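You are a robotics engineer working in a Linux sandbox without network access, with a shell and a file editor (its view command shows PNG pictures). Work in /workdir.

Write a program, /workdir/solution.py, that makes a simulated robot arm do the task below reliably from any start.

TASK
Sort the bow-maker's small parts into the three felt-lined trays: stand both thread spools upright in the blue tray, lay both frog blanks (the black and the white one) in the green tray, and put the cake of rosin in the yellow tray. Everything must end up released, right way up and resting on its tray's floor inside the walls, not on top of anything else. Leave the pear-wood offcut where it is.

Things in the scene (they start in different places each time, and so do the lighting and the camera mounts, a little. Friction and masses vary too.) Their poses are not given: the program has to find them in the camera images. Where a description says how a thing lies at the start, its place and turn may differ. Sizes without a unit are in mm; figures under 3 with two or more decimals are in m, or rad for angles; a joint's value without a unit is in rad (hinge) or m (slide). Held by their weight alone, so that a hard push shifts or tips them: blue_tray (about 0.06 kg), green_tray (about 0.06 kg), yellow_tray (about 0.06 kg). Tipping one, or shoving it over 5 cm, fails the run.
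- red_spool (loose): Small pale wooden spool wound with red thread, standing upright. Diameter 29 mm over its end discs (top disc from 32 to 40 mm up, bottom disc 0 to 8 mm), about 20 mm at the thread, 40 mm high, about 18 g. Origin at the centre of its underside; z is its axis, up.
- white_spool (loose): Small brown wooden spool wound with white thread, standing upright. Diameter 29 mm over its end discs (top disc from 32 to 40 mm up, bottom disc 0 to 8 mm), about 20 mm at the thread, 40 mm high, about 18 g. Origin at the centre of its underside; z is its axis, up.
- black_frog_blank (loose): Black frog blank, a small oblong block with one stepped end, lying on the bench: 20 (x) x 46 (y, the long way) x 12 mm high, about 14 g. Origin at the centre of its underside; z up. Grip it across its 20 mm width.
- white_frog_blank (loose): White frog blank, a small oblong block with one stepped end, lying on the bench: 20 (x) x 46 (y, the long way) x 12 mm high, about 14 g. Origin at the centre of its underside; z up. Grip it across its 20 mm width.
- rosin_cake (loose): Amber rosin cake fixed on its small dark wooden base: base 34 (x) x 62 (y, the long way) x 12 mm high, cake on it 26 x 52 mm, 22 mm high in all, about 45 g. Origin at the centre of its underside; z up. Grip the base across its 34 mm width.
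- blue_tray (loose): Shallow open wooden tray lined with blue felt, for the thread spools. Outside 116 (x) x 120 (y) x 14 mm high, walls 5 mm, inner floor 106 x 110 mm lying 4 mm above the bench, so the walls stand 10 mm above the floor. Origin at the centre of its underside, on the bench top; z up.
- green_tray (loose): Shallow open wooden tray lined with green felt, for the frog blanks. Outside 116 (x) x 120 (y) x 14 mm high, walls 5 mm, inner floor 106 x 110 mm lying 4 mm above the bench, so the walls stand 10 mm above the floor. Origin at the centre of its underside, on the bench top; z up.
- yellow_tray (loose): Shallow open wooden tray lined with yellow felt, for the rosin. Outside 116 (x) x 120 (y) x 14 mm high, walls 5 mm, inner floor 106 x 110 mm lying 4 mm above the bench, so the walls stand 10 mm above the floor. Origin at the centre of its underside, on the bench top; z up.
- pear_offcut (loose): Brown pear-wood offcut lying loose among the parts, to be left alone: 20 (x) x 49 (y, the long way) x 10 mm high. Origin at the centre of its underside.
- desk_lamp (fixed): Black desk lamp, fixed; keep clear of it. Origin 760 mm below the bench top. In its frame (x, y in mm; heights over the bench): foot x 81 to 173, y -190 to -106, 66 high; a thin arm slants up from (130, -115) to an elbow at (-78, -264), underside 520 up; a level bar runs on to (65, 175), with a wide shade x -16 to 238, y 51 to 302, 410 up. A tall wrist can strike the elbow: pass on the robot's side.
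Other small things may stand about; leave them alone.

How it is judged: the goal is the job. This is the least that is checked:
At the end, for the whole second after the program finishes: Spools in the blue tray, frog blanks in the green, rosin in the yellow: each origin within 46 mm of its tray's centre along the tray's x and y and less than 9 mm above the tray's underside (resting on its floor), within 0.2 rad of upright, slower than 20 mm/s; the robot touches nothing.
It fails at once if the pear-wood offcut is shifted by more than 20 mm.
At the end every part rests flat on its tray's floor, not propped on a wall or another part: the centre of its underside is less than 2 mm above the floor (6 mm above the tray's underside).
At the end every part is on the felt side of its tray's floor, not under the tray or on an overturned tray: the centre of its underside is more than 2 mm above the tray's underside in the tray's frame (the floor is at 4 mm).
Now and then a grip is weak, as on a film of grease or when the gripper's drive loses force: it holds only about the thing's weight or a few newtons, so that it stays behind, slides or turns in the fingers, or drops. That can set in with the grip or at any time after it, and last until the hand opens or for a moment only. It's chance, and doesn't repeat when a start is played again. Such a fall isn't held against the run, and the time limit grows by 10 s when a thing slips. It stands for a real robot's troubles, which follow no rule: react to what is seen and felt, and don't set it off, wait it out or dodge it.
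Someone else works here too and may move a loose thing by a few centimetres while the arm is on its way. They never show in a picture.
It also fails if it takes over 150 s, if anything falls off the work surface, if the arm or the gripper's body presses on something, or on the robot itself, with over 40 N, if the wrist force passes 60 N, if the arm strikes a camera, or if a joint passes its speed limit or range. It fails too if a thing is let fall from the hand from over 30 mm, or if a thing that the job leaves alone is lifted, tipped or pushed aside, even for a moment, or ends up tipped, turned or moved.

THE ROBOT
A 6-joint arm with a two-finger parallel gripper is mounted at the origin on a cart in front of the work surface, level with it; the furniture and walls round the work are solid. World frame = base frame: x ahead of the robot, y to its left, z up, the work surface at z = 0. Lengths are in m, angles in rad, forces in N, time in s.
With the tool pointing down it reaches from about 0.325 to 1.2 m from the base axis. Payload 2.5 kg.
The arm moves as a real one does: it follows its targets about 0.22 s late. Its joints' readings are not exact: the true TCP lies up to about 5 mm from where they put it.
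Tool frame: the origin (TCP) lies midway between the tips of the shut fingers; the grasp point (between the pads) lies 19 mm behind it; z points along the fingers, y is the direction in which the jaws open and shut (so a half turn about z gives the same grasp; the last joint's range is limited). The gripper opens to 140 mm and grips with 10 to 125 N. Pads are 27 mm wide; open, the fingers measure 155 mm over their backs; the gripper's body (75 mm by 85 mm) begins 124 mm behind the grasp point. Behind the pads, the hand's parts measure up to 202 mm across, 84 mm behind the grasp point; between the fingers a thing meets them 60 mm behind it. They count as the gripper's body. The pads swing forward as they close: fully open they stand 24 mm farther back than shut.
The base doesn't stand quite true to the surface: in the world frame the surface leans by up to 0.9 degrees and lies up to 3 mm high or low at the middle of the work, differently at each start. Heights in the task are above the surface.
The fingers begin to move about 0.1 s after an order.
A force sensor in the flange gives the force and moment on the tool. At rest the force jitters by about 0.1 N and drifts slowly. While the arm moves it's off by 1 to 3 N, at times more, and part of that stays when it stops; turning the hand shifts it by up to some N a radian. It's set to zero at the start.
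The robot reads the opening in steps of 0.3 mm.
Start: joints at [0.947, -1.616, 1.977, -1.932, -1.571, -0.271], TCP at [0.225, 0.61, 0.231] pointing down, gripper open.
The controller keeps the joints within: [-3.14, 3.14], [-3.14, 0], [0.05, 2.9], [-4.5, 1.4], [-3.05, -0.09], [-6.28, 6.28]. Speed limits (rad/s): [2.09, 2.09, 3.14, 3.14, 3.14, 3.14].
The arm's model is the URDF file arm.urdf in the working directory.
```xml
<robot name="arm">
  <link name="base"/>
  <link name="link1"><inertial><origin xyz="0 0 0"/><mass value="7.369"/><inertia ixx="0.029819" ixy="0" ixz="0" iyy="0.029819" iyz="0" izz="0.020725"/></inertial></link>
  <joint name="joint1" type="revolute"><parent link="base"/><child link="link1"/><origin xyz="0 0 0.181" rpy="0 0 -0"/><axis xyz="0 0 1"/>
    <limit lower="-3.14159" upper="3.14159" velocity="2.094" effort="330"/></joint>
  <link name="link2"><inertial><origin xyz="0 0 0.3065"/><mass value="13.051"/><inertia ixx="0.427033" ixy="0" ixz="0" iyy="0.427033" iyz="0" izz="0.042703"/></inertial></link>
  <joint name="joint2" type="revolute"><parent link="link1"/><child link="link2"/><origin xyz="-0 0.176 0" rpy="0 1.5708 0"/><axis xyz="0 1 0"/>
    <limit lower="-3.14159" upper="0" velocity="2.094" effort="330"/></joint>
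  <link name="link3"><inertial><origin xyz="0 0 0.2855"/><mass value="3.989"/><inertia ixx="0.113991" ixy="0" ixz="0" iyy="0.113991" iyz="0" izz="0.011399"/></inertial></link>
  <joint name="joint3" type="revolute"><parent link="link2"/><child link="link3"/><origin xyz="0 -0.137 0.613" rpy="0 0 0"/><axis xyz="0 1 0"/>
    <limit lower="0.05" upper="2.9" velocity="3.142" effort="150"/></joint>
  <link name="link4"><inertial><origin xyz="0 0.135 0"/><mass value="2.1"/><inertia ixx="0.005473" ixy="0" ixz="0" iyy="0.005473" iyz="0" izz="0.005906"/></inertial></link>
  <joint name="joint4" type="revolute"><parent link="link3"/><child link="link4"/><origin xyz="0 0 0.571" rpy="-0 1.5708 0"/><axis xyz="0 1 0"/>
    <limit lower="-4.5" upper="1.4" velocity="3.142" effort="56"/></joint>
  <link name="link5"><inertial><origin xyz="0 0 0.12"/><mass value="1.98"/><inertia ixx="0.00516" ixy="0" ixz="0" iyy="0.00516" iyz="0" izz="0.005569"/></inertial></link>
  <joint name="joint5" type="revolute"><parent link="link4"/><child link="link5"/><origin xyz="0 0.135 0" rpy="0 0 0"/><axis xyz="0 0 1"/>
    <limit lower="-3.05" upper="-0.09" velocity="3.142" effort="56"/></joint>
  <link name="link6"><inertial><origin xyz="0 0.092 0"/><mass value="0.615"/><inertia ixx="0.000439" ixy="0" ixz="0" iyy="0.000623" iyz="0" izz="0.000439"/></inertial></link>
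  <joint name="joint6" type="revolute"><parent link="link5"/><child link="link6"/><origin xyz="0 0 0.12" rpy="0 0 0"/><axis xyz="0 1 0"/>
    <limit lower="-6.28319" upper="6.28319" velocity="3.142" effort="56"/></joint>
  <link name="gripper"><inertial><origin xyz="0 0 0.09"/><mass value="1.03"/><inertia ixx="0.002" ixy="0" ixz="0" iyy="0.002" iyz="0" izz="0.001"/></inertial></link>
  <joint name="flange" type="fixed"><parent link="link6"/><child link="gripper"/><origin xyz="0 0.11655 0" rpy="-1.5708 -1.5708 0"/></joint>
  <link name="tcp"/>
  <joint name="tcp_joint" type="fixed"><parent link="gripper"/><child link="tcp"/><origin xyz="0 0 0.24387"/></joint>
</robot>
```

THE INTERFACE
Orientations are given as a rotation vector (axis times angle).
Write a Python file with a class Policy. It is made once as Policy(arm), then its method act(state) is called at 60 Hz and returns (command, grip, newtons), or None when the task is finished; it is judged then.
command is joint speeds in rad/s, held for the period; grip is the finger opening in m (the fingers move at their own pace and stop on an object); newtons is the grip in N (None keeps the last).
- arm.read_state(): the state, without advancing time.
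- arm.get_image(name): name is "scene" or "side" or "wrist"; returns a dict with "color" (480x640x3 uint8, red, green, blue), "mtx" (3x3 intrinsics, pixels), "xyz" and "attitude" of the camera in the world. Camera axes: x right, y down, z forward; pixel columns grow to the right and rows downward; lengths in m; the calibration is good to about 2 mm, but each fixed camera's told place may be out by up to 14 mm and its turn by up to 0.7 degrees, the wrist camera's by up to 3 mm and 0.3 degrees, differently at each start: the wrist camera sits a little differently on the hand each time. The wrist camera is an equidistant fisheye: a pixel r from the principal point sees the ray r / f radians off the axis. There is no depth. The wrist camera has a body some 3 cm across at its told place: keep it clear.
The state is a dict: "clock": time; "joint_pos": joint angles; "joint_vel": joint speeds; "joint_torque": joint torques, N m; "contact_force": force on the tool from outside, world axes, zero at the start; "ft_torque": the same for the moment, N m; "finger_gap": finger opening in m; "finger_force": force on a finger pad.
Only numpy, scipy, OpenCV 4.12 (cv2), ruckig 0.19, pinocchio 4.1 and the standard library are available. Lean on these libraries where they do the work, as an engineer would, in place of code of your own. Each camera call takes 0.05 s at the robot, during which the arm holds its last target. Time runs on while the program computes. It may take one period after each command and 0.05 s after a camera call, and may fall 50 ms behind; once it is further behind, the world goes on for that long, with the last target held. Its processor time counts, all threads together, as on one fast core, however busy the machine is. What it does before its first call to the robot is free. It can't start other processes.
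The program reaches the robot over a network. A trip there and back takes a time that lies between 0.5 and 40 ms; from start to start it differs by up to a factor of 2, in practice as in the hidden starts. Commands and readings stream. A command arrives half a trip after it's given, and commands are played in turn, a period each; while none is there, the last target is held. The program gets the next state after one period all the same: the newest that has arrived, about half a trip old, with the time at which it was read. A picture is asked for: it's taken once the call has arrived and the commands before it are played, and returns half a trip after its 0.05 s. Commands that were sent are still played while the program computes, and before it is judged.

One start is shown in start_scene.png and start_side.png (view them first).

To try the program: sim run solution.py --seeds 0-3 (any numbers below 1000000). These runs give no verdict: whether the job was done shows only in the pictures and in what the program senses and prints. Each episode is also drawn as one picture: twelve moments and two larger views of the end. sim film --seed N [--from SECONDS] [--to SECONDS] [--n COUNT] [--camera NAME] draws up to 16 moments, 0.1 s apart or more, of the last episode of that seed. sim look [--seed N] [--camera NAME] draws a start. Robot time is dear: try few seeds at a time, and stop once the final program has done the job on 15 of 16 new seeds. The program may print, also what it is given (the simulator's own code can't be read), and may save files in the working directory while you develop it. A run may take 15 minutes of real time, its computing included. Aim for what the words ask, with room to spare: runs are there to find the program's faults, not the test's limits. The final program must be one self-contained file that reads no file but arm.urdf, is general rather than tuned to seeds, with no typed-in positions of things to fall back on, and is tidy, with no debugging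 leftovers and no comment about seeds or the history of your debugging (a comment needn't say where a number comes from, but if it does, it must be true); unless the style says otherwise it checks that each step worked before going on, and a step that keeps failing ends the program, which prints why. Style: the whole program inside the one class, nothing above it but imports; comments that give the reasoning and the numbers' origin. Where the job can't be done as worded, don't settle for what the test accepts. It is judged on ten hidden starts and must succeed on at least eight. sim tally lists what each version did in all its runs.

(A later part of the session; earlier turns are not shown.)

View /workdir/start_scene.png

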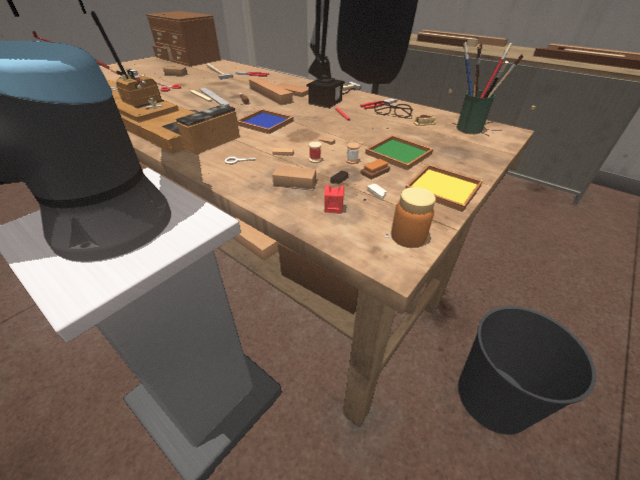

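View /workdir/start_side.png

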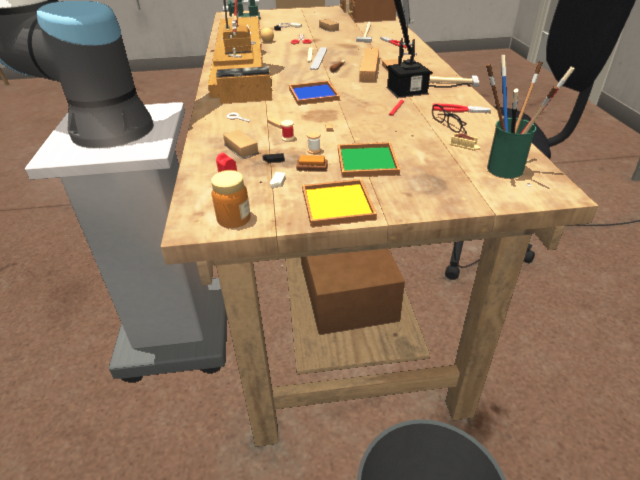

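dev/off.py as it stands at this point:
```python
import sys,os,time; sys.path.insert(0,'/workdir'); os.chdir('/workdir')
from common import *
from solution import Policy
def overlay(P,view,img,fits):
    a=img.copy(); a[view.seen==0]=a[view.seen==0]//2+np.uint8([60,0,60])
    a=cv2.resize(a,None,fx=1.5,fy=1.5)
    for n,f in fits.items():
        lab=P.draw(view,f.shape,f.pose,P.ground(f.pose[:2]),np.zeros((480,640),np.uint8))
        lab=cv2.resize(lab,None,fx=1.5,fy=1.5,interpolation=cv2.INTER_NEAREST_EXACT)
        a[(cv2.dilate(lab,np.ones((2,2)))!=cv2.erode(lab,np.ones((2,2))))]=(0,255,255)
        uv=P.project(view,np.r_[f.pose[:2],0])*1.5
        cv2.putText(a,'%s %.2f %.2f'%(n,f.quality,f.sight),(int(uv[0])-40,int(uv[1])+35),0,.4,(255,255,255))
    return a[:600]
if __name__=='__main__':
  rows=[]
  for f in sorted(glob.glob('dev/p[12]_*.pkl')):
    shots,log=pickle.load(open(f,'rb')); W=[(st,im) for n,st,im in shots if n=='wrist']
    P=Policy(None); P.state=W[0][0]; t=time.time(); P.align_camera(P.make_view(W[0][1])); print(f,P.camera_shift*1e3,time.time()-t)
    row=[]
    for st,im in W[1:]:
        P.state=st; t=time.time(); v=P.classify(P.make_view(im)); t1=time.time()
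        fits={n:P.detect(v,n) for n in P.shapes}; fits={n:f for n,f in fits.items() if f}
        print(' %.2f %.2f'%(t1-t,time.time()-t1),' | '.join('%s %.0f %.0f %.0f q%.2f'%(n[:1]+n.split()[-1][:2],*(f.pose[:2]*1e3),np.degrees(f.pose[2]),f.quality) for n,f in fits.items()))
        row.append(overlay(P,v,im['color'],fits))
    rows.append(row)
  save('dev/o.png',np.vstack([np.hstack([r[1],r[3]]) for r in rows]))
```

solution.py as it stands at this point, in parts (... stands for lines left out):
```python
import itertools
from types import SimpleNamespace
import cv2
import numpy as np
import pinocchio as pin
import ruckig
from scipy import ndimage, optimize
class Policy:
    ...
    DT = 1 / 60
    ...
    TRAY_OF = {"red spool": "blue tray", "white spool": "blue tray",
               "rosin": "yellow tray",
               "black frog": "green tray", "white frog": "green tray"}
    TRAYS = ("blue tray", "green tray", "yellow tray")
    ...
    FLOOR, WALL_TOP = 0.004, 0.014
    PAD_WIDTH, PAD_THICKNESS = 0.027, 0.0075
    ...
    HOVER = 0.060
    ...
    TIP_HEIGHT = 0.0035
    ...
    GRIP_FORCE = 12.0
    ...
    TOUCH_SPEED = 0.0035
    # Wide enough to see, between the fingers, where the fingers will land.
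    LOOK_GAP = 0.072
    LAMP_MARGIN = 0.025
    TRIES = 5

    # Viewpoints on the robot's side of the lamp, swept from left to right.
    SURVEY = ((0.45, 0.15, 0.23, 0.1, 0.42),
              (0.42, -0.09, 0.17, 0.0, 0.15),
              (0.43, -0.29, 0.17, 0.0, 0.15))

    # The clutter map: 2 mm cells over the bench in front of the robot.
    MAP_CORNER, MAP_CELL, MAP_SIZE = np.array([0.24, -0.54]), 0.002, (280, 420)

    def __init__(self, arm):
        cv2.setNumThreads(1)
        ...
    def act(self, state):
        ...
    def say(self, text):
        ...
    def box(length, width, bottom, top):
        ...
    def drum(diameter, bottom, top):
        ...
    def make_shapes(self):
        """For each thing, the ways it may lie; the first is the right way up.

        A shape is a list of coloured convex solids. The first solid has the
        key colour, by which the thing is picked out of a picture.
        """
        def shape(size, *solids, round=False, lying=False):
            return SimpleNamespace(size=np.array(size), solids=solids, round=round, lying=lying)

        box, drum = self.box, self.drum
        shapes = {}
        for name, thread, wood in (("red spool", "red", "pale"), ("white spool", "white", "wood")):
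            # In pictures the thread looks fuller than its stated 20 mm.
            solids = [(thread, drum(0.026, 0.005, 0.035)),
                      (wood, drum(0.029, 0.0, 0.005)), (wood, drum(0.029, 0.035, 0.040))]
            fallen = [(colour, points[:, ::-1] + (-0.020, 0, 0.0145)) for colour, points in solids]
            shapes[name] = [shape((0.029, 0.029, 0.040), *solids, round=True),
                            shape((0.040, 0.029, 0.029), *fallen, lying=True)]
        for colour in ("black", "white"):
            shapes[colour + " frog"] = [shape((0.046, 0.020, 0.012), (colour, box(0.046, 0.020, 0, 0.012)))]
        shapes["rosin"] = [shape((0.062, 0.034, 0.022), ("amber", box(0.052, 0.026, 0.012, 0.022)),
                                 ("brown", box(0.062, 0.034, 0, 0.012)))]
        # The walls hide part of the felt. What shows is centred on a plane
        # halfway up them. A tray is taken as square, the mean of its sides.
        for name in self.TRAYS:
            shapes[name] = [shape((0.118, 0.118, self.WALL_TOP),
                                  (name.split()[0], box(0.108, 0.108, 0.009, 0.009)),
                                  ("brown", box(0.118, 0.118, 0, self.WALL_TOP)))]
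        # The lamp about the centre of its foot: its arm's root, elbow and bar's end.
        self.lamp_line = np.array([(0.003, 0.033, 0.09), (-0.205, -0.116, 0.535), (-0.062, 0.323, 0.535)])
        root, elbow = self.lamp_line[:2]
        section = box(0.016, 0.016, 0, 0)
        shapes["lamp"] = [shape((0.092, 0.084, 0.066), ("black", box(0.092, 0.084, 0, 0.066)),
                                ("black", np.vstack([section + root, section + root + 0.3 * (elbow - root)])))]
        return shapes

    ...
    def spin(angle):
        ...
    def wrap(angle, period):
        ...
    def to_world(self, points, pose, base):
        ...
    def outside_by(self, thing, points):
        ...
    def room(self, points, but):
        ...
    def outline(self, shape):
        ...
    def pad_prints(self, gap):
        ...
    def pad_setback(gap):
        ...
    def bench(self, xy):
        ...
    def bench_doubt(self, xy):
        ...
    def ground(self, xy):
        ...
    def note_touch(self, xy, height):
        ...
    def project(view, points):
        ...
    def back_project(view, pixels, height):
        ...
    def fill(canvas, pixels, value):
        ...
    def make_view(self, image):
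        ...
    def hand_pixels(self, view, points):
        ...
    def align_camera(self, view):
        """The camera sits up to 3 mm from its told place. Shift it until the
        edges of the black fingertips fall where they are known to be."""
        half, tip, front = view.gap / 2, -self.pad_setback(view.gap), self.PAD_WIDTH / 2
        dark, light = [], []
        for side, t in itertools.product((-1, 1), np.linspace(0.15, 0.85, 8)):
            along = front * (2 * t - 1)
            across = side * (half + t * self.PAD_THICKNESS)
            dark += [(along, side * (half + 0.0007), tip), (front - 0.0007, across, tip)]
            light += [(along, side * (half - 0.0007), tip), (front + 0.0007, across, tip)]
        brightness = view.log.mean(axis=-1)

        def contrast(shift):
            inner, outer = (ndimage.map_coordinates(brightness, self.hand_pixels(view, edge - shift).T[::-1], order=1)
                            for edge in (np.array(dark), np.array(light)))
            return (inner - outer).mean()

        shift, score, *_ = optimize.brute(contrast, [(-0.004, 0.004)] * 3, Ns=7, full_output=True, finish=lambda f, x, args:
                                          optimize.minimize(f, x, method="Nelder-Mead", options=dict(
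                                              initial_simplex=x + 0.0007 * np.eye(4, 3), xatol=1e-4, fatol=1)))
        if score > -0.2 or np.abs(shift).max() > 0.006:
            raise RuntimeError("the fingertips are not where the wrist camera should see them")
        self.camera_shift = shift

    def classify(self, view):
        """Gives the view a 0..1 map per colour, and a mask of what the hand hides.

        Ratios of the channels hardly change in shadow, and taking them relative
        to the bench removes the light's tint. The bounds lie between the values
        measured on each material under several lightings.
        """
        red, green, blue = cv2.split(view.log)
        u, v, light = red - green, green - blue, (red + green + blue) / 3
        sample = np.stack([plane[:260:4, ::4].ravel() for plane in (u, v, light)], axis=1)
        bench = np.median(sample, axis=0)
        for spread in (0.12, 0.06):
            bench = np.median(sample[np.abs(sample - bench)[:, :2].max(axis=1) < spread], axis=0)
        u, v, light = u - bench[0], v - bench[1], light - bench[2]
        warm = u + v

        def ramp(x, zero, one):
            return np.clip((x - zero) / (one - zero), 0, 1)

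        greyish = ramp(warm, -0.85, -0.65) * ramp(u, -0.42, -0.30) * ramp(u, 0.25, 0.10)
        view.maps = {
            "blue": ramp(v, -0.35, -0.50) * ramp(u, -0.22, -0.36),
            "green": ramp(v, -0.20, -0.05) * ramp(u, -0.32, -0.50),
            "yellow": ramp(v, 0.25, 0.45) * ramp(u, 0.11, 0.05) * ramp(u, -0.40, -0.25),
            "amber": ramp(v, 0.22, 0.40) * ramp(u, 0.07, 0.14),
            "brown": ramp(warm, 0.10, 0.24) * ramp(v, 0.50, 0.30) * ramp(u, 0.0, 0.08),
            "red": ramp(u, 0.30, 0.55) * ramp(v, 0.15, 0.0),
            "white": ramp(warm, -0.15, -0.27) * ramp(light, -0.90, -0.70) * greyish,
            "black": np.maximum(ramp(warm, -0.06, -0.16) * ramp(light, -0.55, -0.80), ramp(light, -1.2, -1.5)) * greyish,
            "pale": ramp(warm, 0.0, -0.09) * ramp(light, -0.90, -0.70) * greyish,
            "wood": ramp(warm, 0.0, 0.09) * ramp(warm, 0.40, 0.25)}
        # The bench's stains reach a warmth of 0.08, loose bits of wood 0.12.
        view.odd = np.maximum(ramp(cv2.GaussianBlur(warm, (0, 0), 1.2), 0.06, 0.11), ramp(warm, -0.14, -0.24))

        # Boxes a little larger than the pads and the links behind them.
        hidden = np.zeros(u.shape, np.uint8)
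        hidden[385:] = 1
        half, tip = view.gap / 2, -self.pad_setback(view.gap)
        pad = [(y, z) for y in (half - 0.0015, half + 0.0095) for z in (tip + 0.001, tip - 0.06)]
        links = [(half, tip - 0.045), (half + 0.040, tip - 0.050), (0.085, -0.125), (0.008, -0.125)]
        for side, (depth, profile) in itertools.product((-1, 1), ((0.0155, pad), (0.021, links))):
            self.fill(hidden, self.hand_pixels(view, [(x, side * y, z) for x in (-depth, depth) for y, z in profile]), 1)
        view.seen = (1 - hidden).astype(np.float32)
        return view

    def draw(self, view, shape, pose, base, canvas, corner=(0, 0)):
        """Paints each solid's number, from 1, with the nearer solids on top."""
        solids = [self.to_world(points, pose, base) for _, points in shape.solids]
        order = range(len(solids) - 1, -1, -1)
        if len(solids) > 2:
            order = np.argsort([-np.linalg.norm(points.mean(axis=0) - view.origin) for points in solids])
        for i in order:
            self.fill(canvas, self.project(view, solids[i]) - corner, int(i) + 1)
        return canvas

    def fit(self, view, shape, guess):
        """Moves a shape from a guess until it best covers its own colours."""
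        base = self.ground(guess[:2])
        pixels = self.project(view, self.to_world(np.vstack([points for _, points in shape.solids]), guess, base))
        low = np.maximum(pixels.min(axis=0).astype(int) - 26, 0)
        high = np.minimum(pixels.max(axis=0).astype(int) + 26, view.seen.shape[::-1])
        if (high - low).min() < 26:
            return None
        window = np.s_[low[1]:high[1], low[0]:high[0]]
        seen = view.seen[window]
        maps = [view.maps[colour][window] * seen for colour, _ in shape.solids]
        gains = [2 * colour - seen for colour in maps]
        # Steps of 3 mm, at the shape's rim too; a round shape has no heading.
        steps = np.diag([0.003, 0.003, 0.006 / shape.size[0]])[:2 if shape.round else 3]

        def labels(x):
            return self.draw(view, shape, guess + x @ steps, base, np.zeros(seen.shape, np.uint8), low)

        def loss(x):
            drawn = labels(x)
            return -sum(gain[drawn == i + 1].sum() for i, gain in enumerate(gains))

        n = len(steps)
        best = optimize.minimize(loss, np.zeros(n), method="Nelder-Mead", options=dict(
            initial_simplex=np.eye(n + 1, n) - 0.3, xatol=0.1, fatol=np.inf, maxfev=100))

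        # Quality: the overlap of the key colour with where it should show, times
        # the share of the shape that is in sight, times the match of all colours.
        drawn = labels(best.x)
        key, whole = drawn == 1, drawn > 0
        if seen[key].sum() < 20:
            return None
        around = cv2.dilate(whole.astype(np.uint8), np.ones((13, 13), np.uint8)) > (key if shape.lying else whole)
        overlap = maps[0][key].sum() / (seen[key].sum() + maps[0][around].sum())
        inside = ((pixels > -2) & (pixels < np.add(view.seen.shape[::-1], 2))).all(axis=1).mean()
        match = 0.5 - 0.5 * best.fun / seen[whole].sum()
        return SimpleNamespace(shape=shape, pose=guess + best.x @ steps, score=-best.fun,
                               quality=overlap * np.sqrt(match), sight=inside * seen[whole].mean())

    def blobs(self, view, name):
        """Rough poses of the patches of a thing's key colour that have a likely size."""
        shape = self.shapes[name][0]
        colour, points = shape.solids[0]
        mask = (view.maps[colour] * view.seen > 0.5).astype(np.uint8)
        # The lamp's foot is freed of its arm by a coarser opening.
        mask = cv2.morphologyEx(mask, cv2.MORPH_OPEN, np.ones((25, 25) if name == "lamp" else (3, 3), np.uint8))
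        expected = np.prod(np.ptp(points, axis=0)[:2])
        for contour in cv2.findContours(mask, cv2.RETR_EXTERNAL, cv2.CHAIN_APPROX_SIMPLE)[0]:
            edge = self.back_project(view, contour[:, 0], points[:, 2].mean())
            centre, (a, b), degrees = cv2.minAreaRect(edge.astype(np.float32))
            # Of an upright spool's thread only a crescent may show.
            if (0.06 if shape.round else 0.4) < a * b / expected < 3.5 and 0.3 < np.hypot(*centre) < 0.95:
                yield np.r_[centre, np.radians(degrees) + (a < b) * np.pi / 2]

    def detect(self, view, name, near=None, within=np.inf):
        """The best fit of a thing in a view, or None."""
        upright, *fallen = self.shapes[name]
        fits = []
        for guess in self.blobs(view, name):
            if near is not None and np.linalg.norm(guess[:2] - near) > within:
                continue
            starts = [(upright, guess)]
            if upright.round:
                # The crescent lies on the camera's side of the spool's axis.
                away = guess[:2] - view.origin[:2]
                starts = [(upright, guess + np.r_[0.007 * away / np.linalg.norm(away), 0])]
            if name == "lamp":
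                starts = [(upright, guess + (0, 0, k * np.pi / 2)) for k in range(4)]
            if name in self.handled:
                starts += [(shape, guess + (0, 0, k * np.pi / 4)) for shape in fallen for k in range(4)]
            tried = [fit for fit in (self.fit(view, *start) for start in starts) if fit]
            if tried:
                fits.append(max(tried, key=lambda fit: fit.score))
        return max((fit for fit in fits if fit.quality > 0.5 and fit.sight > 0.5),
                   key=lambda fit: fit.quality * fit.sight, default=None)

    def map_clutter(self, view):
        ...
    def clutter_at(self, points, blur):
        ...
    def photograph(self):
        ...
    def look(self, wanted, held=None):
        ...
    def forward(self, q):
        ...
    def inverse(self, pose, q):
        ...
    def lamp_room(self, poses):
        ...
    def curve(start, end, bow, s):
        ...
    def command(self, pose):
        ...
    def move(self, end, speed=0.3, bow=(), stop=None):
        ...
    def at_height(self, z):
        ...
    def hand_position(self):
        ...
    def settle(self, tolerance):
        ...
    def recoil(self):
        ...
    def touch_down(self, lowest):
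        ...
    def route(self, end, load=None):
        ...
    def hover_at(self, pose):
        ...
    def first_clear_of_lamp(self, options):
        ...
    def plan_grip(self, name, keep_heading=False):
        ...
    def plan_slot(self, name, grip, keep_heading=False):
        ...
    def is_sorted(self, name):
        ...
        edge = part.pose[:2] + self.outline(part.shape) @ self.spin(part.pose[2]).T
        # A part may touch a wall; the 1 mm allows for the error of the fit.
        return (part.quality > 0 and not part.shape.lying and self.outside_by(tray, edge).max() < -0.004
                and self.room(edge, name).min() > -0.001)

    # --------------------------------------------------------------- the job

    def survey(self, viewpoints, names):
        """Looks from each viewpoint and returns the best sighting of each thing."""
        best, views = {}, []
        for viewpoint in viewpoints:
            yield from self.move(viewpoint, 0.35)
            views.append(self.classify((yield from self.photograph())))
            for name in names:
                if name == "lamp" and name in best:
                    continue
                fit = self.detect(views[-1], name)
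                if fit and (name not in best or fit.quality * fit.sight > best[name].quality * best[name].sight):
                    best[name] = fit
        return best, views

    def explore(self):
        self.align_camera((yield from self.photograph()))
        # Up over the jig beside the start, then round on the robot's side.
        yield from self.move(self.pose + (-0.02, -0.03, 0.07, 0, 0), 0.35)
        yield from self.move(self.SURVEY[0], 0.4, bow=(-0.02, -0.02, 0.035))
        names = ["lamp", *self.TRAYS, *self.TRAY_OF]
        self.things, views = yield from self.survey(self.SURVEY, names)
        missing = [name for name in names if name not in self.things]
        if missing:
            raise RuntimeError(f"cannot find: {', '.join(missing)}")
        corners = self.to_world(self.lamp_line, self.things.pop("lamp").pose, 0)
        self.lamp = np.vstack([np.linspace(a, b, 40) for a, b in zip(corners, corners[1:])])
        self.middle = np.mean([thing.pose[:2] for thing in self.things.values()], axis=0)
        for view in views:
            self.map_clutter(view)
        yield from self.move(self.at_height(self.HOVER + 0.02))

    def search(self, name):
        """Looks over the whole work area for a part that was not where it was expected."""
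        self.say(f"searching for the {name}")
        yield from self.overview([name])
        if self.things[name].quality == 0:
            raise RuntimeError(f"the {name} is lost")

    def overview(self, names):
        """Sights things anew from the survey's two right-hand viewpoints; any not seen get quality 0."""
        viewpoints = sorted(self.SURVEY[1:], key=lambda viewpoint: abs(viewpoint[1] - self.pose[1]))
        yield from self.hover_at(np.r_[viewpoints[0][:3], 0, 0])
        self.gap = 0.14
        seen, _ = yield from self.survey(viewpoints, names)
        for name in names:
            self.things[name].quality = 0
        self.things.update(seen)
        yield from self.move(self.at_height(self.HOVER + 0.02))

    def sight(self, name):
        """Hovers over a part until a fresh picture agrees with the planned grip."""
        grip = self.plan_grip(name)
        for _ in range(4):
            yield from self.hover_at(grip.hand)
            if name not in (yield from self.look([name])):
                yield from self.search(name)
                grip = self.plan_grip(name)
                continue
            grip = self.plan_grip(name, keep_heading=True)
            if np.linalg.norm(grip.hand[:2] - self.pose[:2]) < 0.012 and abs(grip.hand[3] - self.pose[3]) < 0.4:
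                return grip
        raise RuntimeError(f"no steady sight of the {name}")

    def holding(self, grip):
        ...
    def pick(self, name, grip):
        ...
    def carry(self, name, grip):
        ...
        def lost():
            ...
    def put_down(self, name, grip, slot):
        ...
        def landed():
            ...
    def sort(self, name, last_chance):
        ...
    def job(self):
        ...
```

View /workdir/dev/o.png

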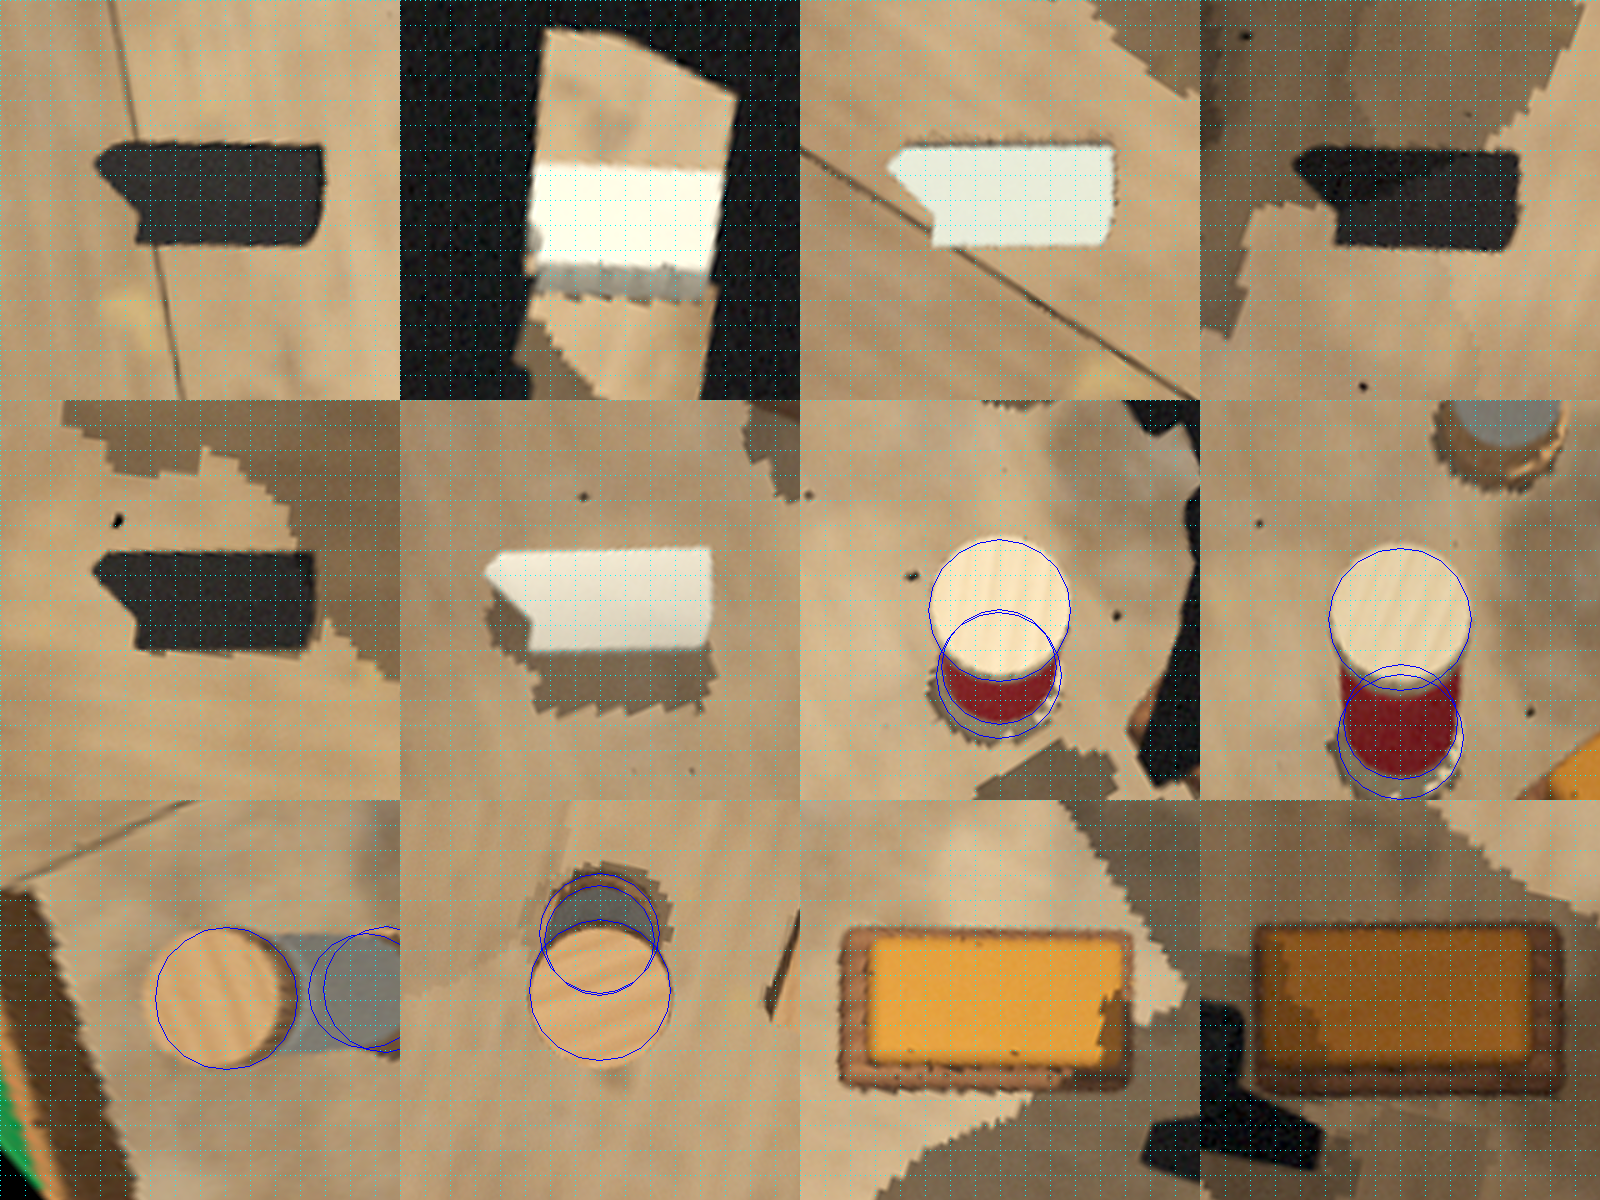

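```bash
cd /workdir; cat > dev/ed.py <<'E'
def edit(pairs,f='/workdir/solution.py'):
    s=open(f).read()
    for a,b in pairs:
        if isinstance(a,tuple):
            i=s.index(a[0]); j=s.index(a[1],i); s=s[:i]+b+s[j:]
        else:
            assert s.count(a)==1,(s.count(a),a); s=s.replace(a,b)
    open(f,'w').write(s)
E
cat > dev/e1.py <<'E'
from ed import edit
edit([
("""              (0.42, -0.09, 0.17, 0.0, 0.15),
              (0.43, -0.29, 0.17, 0.0, 0.15))""","""              (0.40, -0.08, 0.19, 0.0, 0.1),
              (0.40, -0.29, 0.19, 0.0, 0.1))"""),
("""        def shape(size, *solids, round=False, lying=False):
            return SimpleNamespace(size=np.array(size), solids=solids, round=round, lying=lying)
""","""        def shape(size, *solids, round=False, lying=False, turns=(0,)):
            colours = list(dict.fromkeys(colour for colour, _ in solids))
            return SimpleNamespace(size=np.array(size), solids=solids, colours=colours,
                                   round=round, lying=lying, turns=np.radians(turns))
"""),
("key colour, by which the thing is picked out of a picture.\n","key colour, by which the thing is picked out of a picture. `turns` are\n        the headings, from that of a patch of key colour, at which to try a fit.\n"),
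("*fallen, lying=True)]","*fallen, lying=True, turns=(0, 45, 90, 135))]"),
(('        for colour in ("black", "white"):','        shapes["rosin"]'),'''        # A frog's body and nose in mm, as measured in pictures taken from above.
        frog = [np.array([(x, y, z) for x, y in plan for z in (0, 12)]) / 1000
                for plan in ([(-14, -10), (20.5, -10), (23, 0), (23, 10), (-14, 10)],
                             [(-14, -4), (-23, 6), (-20, 10), (-14, 10)])]
        for colour in ("black", "white"):
            shapes[colour + " frog"] = [shape((0.046, 0.020, 0.012), *[(colour, points) for points in frog],
                                              turns=(0, 180))]
'''),
("root + 0.3 * (elbow - root)])))]","root + 0.3 * (elbow - root)])),\n                                turns=(0, 90, 180, 270))]"),
("brightness = view.log.mean(axis=-1)","brightness = np.exp(view.log.mean(axis=-1) - np.median(view.log))"),
(("        shift, score, *_ = optimize.brute","    def classify"),'''        rough = optimize.brute(contrast, [(-0.003, 0.003)] * 3, Ns=5, finish=None)
        best = optimize.minimize(contrast, rough, method="Nelder-Mead", options=dict(
            initial_simplex=rough + 0.0007 * np.eye(4, 3), xatol=1e-4, fatol=np.inf))
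        if best.fun > -0.1 or np.abs(best.x).max() > 0.007:
            raise RuntimeError("the fingertips are not where the wrist camera should see them")
        self.camera_shift = best.x

'''),
("ramp(warm, -0.14, -0.24))\n","""ramp(warm, -0.14, -0.24))
        # What may surround a part: bench, felt or a tray's wall.
        view.backdrop = np.max([ramp(np.abs(warm), 0.2, 0.1)]
                               + [view.maps[colour] for colour in ("blue", "green", "yellow", "brown")], axis=0)
"""),
("[(half, tip - 0.045), (half + 0.040, tip - 0.050), (0.085, -0.125), (0.008, -0.125)]","[(half + 0.002, tip - 0.053), (half + 0.042, tip - 0.053), (0.1, -0.15), (0.01, -0.15)]"),
("(0.021, links)","(0.018, links)"),
(("    def draw(","    def fit("),'''    def draw(self, view, shape, pose, base, canvas, corner=(0, 0)):
        """Paints the number, from 1, of each solid's colour, with the nearer solids on top."""
        solids = [(shape.colours.index(colour) + 1, self.to_world(points, pose, base))
                  for colour, points in reversed(shape.solids)]
        # Only a spool's solids can hide each other either way round.
        if len(solids) > 2:
            solids.sort(key=lambda solid: -np.linalg.norm(solid[1].mean(axis=0) - view.origin))
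        for number, points in solids:
            pixels = self.project(view, points) - corner
            # OpenCV fills half a pixel beyond the outline.
            spokes = pixels - pixels.mean(axis=0)
            self.fill(canvas, pixels - 0.5 * spokes / np.hypot(*spokes.T)[:, None].clip(1), number)
        return canvas

'''),
("for colour, _ in shape.solids]\n        gains","for colour in shape.colours]\n        gains"),
(("        # Quality: the overlap","    def blobs("),'''        drawn = labels(best.x)
        key, whole = drawn == 1, drawn > 0
        ring = (cv2.dilate(whole.astype(np.uint8), np.ones((13, 13), np.uint8)) > whole) * seen
        if seen[key].sum() < 20 or ring.sum() < 20:
            return None
        # A good fit has the key colour where it should be and not around it,
        # its other colours right, and a likely backdrop.
        overlap = maps[0][key].sum() / (seen[key].sum() + (maps[0] * ring).sum())
        match = 0.5 - 0.5 * best.fun / seen[whole].sum()
        backdrop = (view.backdrop[window] * ring).sum() / ring.sum()
        in_frame = ((pixels > 4) & (pixels < np.subtract(view.seen.shape[::-1], 4))).all(axis=1).mean()
        return SimpleNamespace(shape=shape, pose=guess + best.x @ steps, score=-best.fun,
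                               quality=overlap * np.sqrt(match * backdrop), sight=in_frame * seen[whole].mean())

'''),
(("        upright, *fallen = self","            tried = "),'''        # Only a part that has been handled can have fallen over.
        shapes = self.shapes[name] if name in self.handled else self.shapes[name][:1]
        fits = []
        for guess in self.blobs(view, name):
            if near is not None and np.linalg.norm(guess[:2] - near) > within:
                continue
            # An upright spool's thread shows on the camera's side of its axis.
            away = (guess[:2] - view.origin[:2]) / np.linalg.norm(guess[:2] - view.origin[:2])
            starts = [(shape, guess + np.r_[0.007 * shape.round * away, turn])
                      for shape in shapes for turn in shape.turns]
'''),
(("    def survey(","    def explore("),'''    def survey(self, viewpoints):
        views = []
        for viewpoint in viewpoints:
            yield from self.move(viewpoint, 0.35)
            views.append(self.classify((yield from self.photograph())))
        return views

    def best_sighting(self, views, name, near=None, within=np.inf):
        fits = (self.detect(view, name, near, within) for view in views)
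        return max((fit for fit in fits if fit), key=lambda fit: fit.quality * fit.sight, default=None)

    def identify(self, views):
        """Finds the lamp and the trays, then the parts, which lie among the trays."""
        def find(name, views, *area):
            fit = self.best_sighting(views, name, *area)
            if fit is None:
                raise RuntimeError(f"cannot find the {name}")
            return fit

        corners = self.to_world(self.lamp_line, find("lamp", views[:1]).pose, 0)
        self.lamp = np.vstack([np.linspace(a, b, 40) for a, b in zip(corners, corners[1:])])
        self.things = {name: find(name, views) for name in self.TRAYS}
        self.middle = np.mean([self.things[name].pose[:2] for name in self.TRAYS], axis=0)
        for name in self.TRAY_OF:
            self.things[name] = find(name, views, self.middle, self.WORK_RADIUS)
        for view in views:
            self.map_clutter(view)

'''),
(('        names = ["lamp"','        yield from self.move(self.at_height(self.HOVER + 0.02))'),"        self.identify((yield from self.survey(self.SURVEY)))\n"),
("    TRIES = 5\n","    TRIES = 5\n    # Parts are looked for this far from the middle of the three trays.\n    WORK_RADIUS = 0.3\n"),
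(("    def search(","    def sight("),'''    def search(self, name):
        """Looks over the whole work area for a part that was not where it was expected."""
        self.say(f"searching for the {name}")
        viewpoints = sorted(self.SURVEY[1:], key=lambda viewpoint: abs(viewpoint[1] - self.pose[1]))
        yield from self.hover_at(np.r_[viewpoints[0][:3], 0, 0])
        self.gap = 0.14
        views = yield from self.survey(viewpoints)
        yield from self.move(self.at_height(self.HOVER + 0.02))
        fit = self.best_sighting(views, name, self.middle, self.WORK_RADIUS + 0.1)
        if fit is None:
            raise RuntimeError(f"the {name} is lost")
        self.things[name] = fit

'''),
])
E
cd dev; python3 e1.py; cd ..; sed -i 's/fits={n:P.detect(v,n) for n in P.shapes}/fits={n:P.detect(v,n,*((np.array([.53,-.15]),.33) if n in P.TRAY_OF else ())) for n in P.shapes}/; s/r\[1\],r\[3\]/r[0],r[4]/' dev/off.py; python3 dev/off.py
```

View /workdir/dev/o.png

```text
dev/p1_17992161388.pkl [-0.12311199 -0.34825359  2.63511531] 0.13225054740905762
 0.13 0.42 rsp 492 -201 114 q0.65 | bfr 548 -153 162 q0.65 | wfr 441 18 15 q0.68 | rro 435 -135 113 q0.87 | btr 669 -170 3 q0.84 | ytr 477 155 91 q0.93 | lla 759 135 371 q0.77
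 0.16 0.48 rsp 493 -203 7 q0.69 | wsp 436 -246 179 q0.67 | bfr 551 -156 167 q0.71 | wfr 441 16 13 q0.64 | rro 436 -137 112 q0.75 | btr 669 -170 92 q0.80 | gtr 433 -379 175 q0.82 | ytr 478 152 91 q0.94
 0.06 0.37 bfr 548 -159 170 q0.74 | wfr 440 14 14 q0.73 | rro 435 -138 112 q0.82 | btr 671 -173 92 q0.93 | gtr 431 -382 85 q0.84 | ytr 477 154 2 q0.91
 0.06 0.27 wsp 436 -251 143 q0.60 | bfr 549 -160 171 q0.77 | wfr 440 13 16 q0.73 | rro 435 -138 113 q0.82 | gtr 429 -383 175 q0.83 | ytr 477 155 1 q0.91
 0.06 0.32 rsp 481 -185 150 q0.70 | bfr 551 -159 170 q0.78 | rro 436 -140 112 q0.82 | btr 671 -172 92 q0.92 | gtr 430 -382 175 q0.86 | ytr 478 152 92 q0.89
 0.04 0.43 rsp 481 -185 5 q0.70 | wfr 440 13 17 q0.84
 0.06 0.47 wsp 437 -251 148 q0.62 | bfr 550 -161 171 q0.76 | wfr 441 13 22 q0.69 | rro 436 -139 113 q0.82 | btr 671 -174 92 q0.86
 0.06 0.31 rsp 482 -184 163 q0.72 | wsp 438 -247 66 q0.71 | bfr 551 -157 171 q0.74 | rro 435 -135 113 q0.90 | btr 671 -172 92 q0.88 | ytr 477 151 91 q0.93
 0.05 0.21 rro 438 -137 110 q0.77
dev/p2_17992169478.pkl [0.12196379 0.22721197 2.38199924] 0.07332229614257812
 0.07 0.38 rsp 419 -281 2 q0.73 | wsp 475 -82 9 q0.63 | bfr 493 -205 22 q0.70 | wfr 550 -175 123 q0.83 | rro 441 4 12 q0.85 | btr 461 -393 -2 q0.82 | gtr 655 -262 7 q0.80 | ytr 493 118 87 q0.95
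 0.06 0.41 bfr 493 -205 20 q0.75 | wfr 550 -177 124 q0.90 | rro 439 7 12 q0.85 | btr 457 -391 176 q0.84 | gtr 654 -261 97 q0.85 | ytr 492 118 87 q0.96
 0.06 0.67 wsp 472 -81 0 q0.60 | bfr 491 -206 19 q0.73 | wfr 548 -177 125 q0.83 | rro 436 9 12 q0.78 | btr 457 -392 86 q0.87 | gtr 653 -263 97 q0.89 | ytr 491 121 177 q0.93
 0.05 0.30 wsp 473 -81 20 q0.63 | bfr 492 -205 19 q0.84 | wfr 549 -177 124 q0.90 | rro 437 9 12 q0.82 | btr 458 -392 177 q0.82 | gtr 655 -261 96 q0.94 | ytr 491 123 177 q0.95
 0.05 0.19 rsp 419 -281 73 q0.75 | bfr 493 -204 20 q0.76 | wfr 550 -176 123 q0.86 | rro 439 7 12 q0.88 | gtr 656 -261 96 q0.86 | ytr 492 118 87 q0.95
 0.07 0.22 wsp 474 -81 15 q0.75 | bfr 493 -203 16 q0.77 | wfr 550 -175 124 q0.84 | rro 440 6 12 q0.91 | ytr 494 119 87 q0.94
dev/p2_17992169985.pkl [ 1.47228273  1.6411191  -0.21926543] 0.07940459251403809
 0.07 0.45 rsp 473 -52 9 q0.63 | wsp 551 -259 9 q0.73 | bfr 502 -193 100 q0.71 | wfr 431 -227 65 q0.87 | rro 425 -147 159 q0.84 | btr 487 -364 176 q0.84 | gtr 659 -210 7 q0.79 | ytr 487 92 88 q0.94
 0.05 0.32 wsp 550 -260 25 q0.68 | bfr 501 -195 98 q0.77 | wfr 430 -228 67 q0.90 | rro 425 -146 158 q0.89 | btr 485 -364 175 q0.82 | gtr 659 -211 97 q0.85 | ytr 486 92 87 q0.95
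 0.05 0.66 rsp 469 -50 176 q0.70 | bfr 499 -196 96 q0.76 | wfr 428 -228 67 q0.85 | btr 484 -364 85 q0.88 | gtr 658 -213 96 q0.87 | ytr 484 95 178 q0.91
 0.06 0.36 rsp 470 -51 15 q0.69 | wsp 548 -261 28 q0.68 | bfr 501 -197 97 q0.82 | wfr 429 -229 67 q0.89 | btr 484 -365 175 q0.83 | gtr 659 -212 97 q0.94 | ytr 485 96 178 q0.91
 0.06 0.32 wsp 549 -260 14 q0.78 | bfr 501 -196 95 q0.80 | wfr 430 -228 67 q0.87 | rro 424 -147 159 q0.85 | btr 486 -366 176 q0.85 | gtr 659 -210 97 q0.87 | ytr 486 92 88 q0.94
dev/p2_17992170424.pkl [-0.08099631 -0.45537072  2.44337746] 0.08716607093811035
 0.07 0.52 wsp 465 -35 5 q0.51 | wfr 504 -223 159 q0.78 | rro 426 -263 45 q0.80 | btr 478 159 91 q0.84 | gtr 441 -392 11 q0.88 | ytr 643 -185 87 q0.86
 0.05 0.31 bfr 400 -174 131 q0.69 | wfr 503 -223 158 q0.84 | btr 478 159 2 q0.81 | gtr 438 -390 9 q0.90 | ytr 644 -184 87 q0.91
 0.05 0.65 rsp 412 -69 21 q0.69 | wsp 463 -34 180 q0.75 | wfr 501 -223 159 q0.89 | rro 425 -264 51 q0.83 | btr 477 161 1 q0.88 | gtr 438 -390 99 q0.92 | ytr 642 -185 87 q0.92
 0.04 0.22 wsp 464 -35 14 q0.78 | bfr 399 -172 124 q0.80 | wfr 502 -223 158 q0.89 | btr 478 163 180 q0.86 | gtr 437 -391 99 q0.90 | ytr 644 -186 87 q0.95
 0.06 0.16 rsp 414 -69 114 q0.54 | wfr 503 -223 158 q0.81 | rro 427 -265 50 q0.75 | btr 478 159 1 q0.81 | ytr 645 -185 87 q0.94
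```

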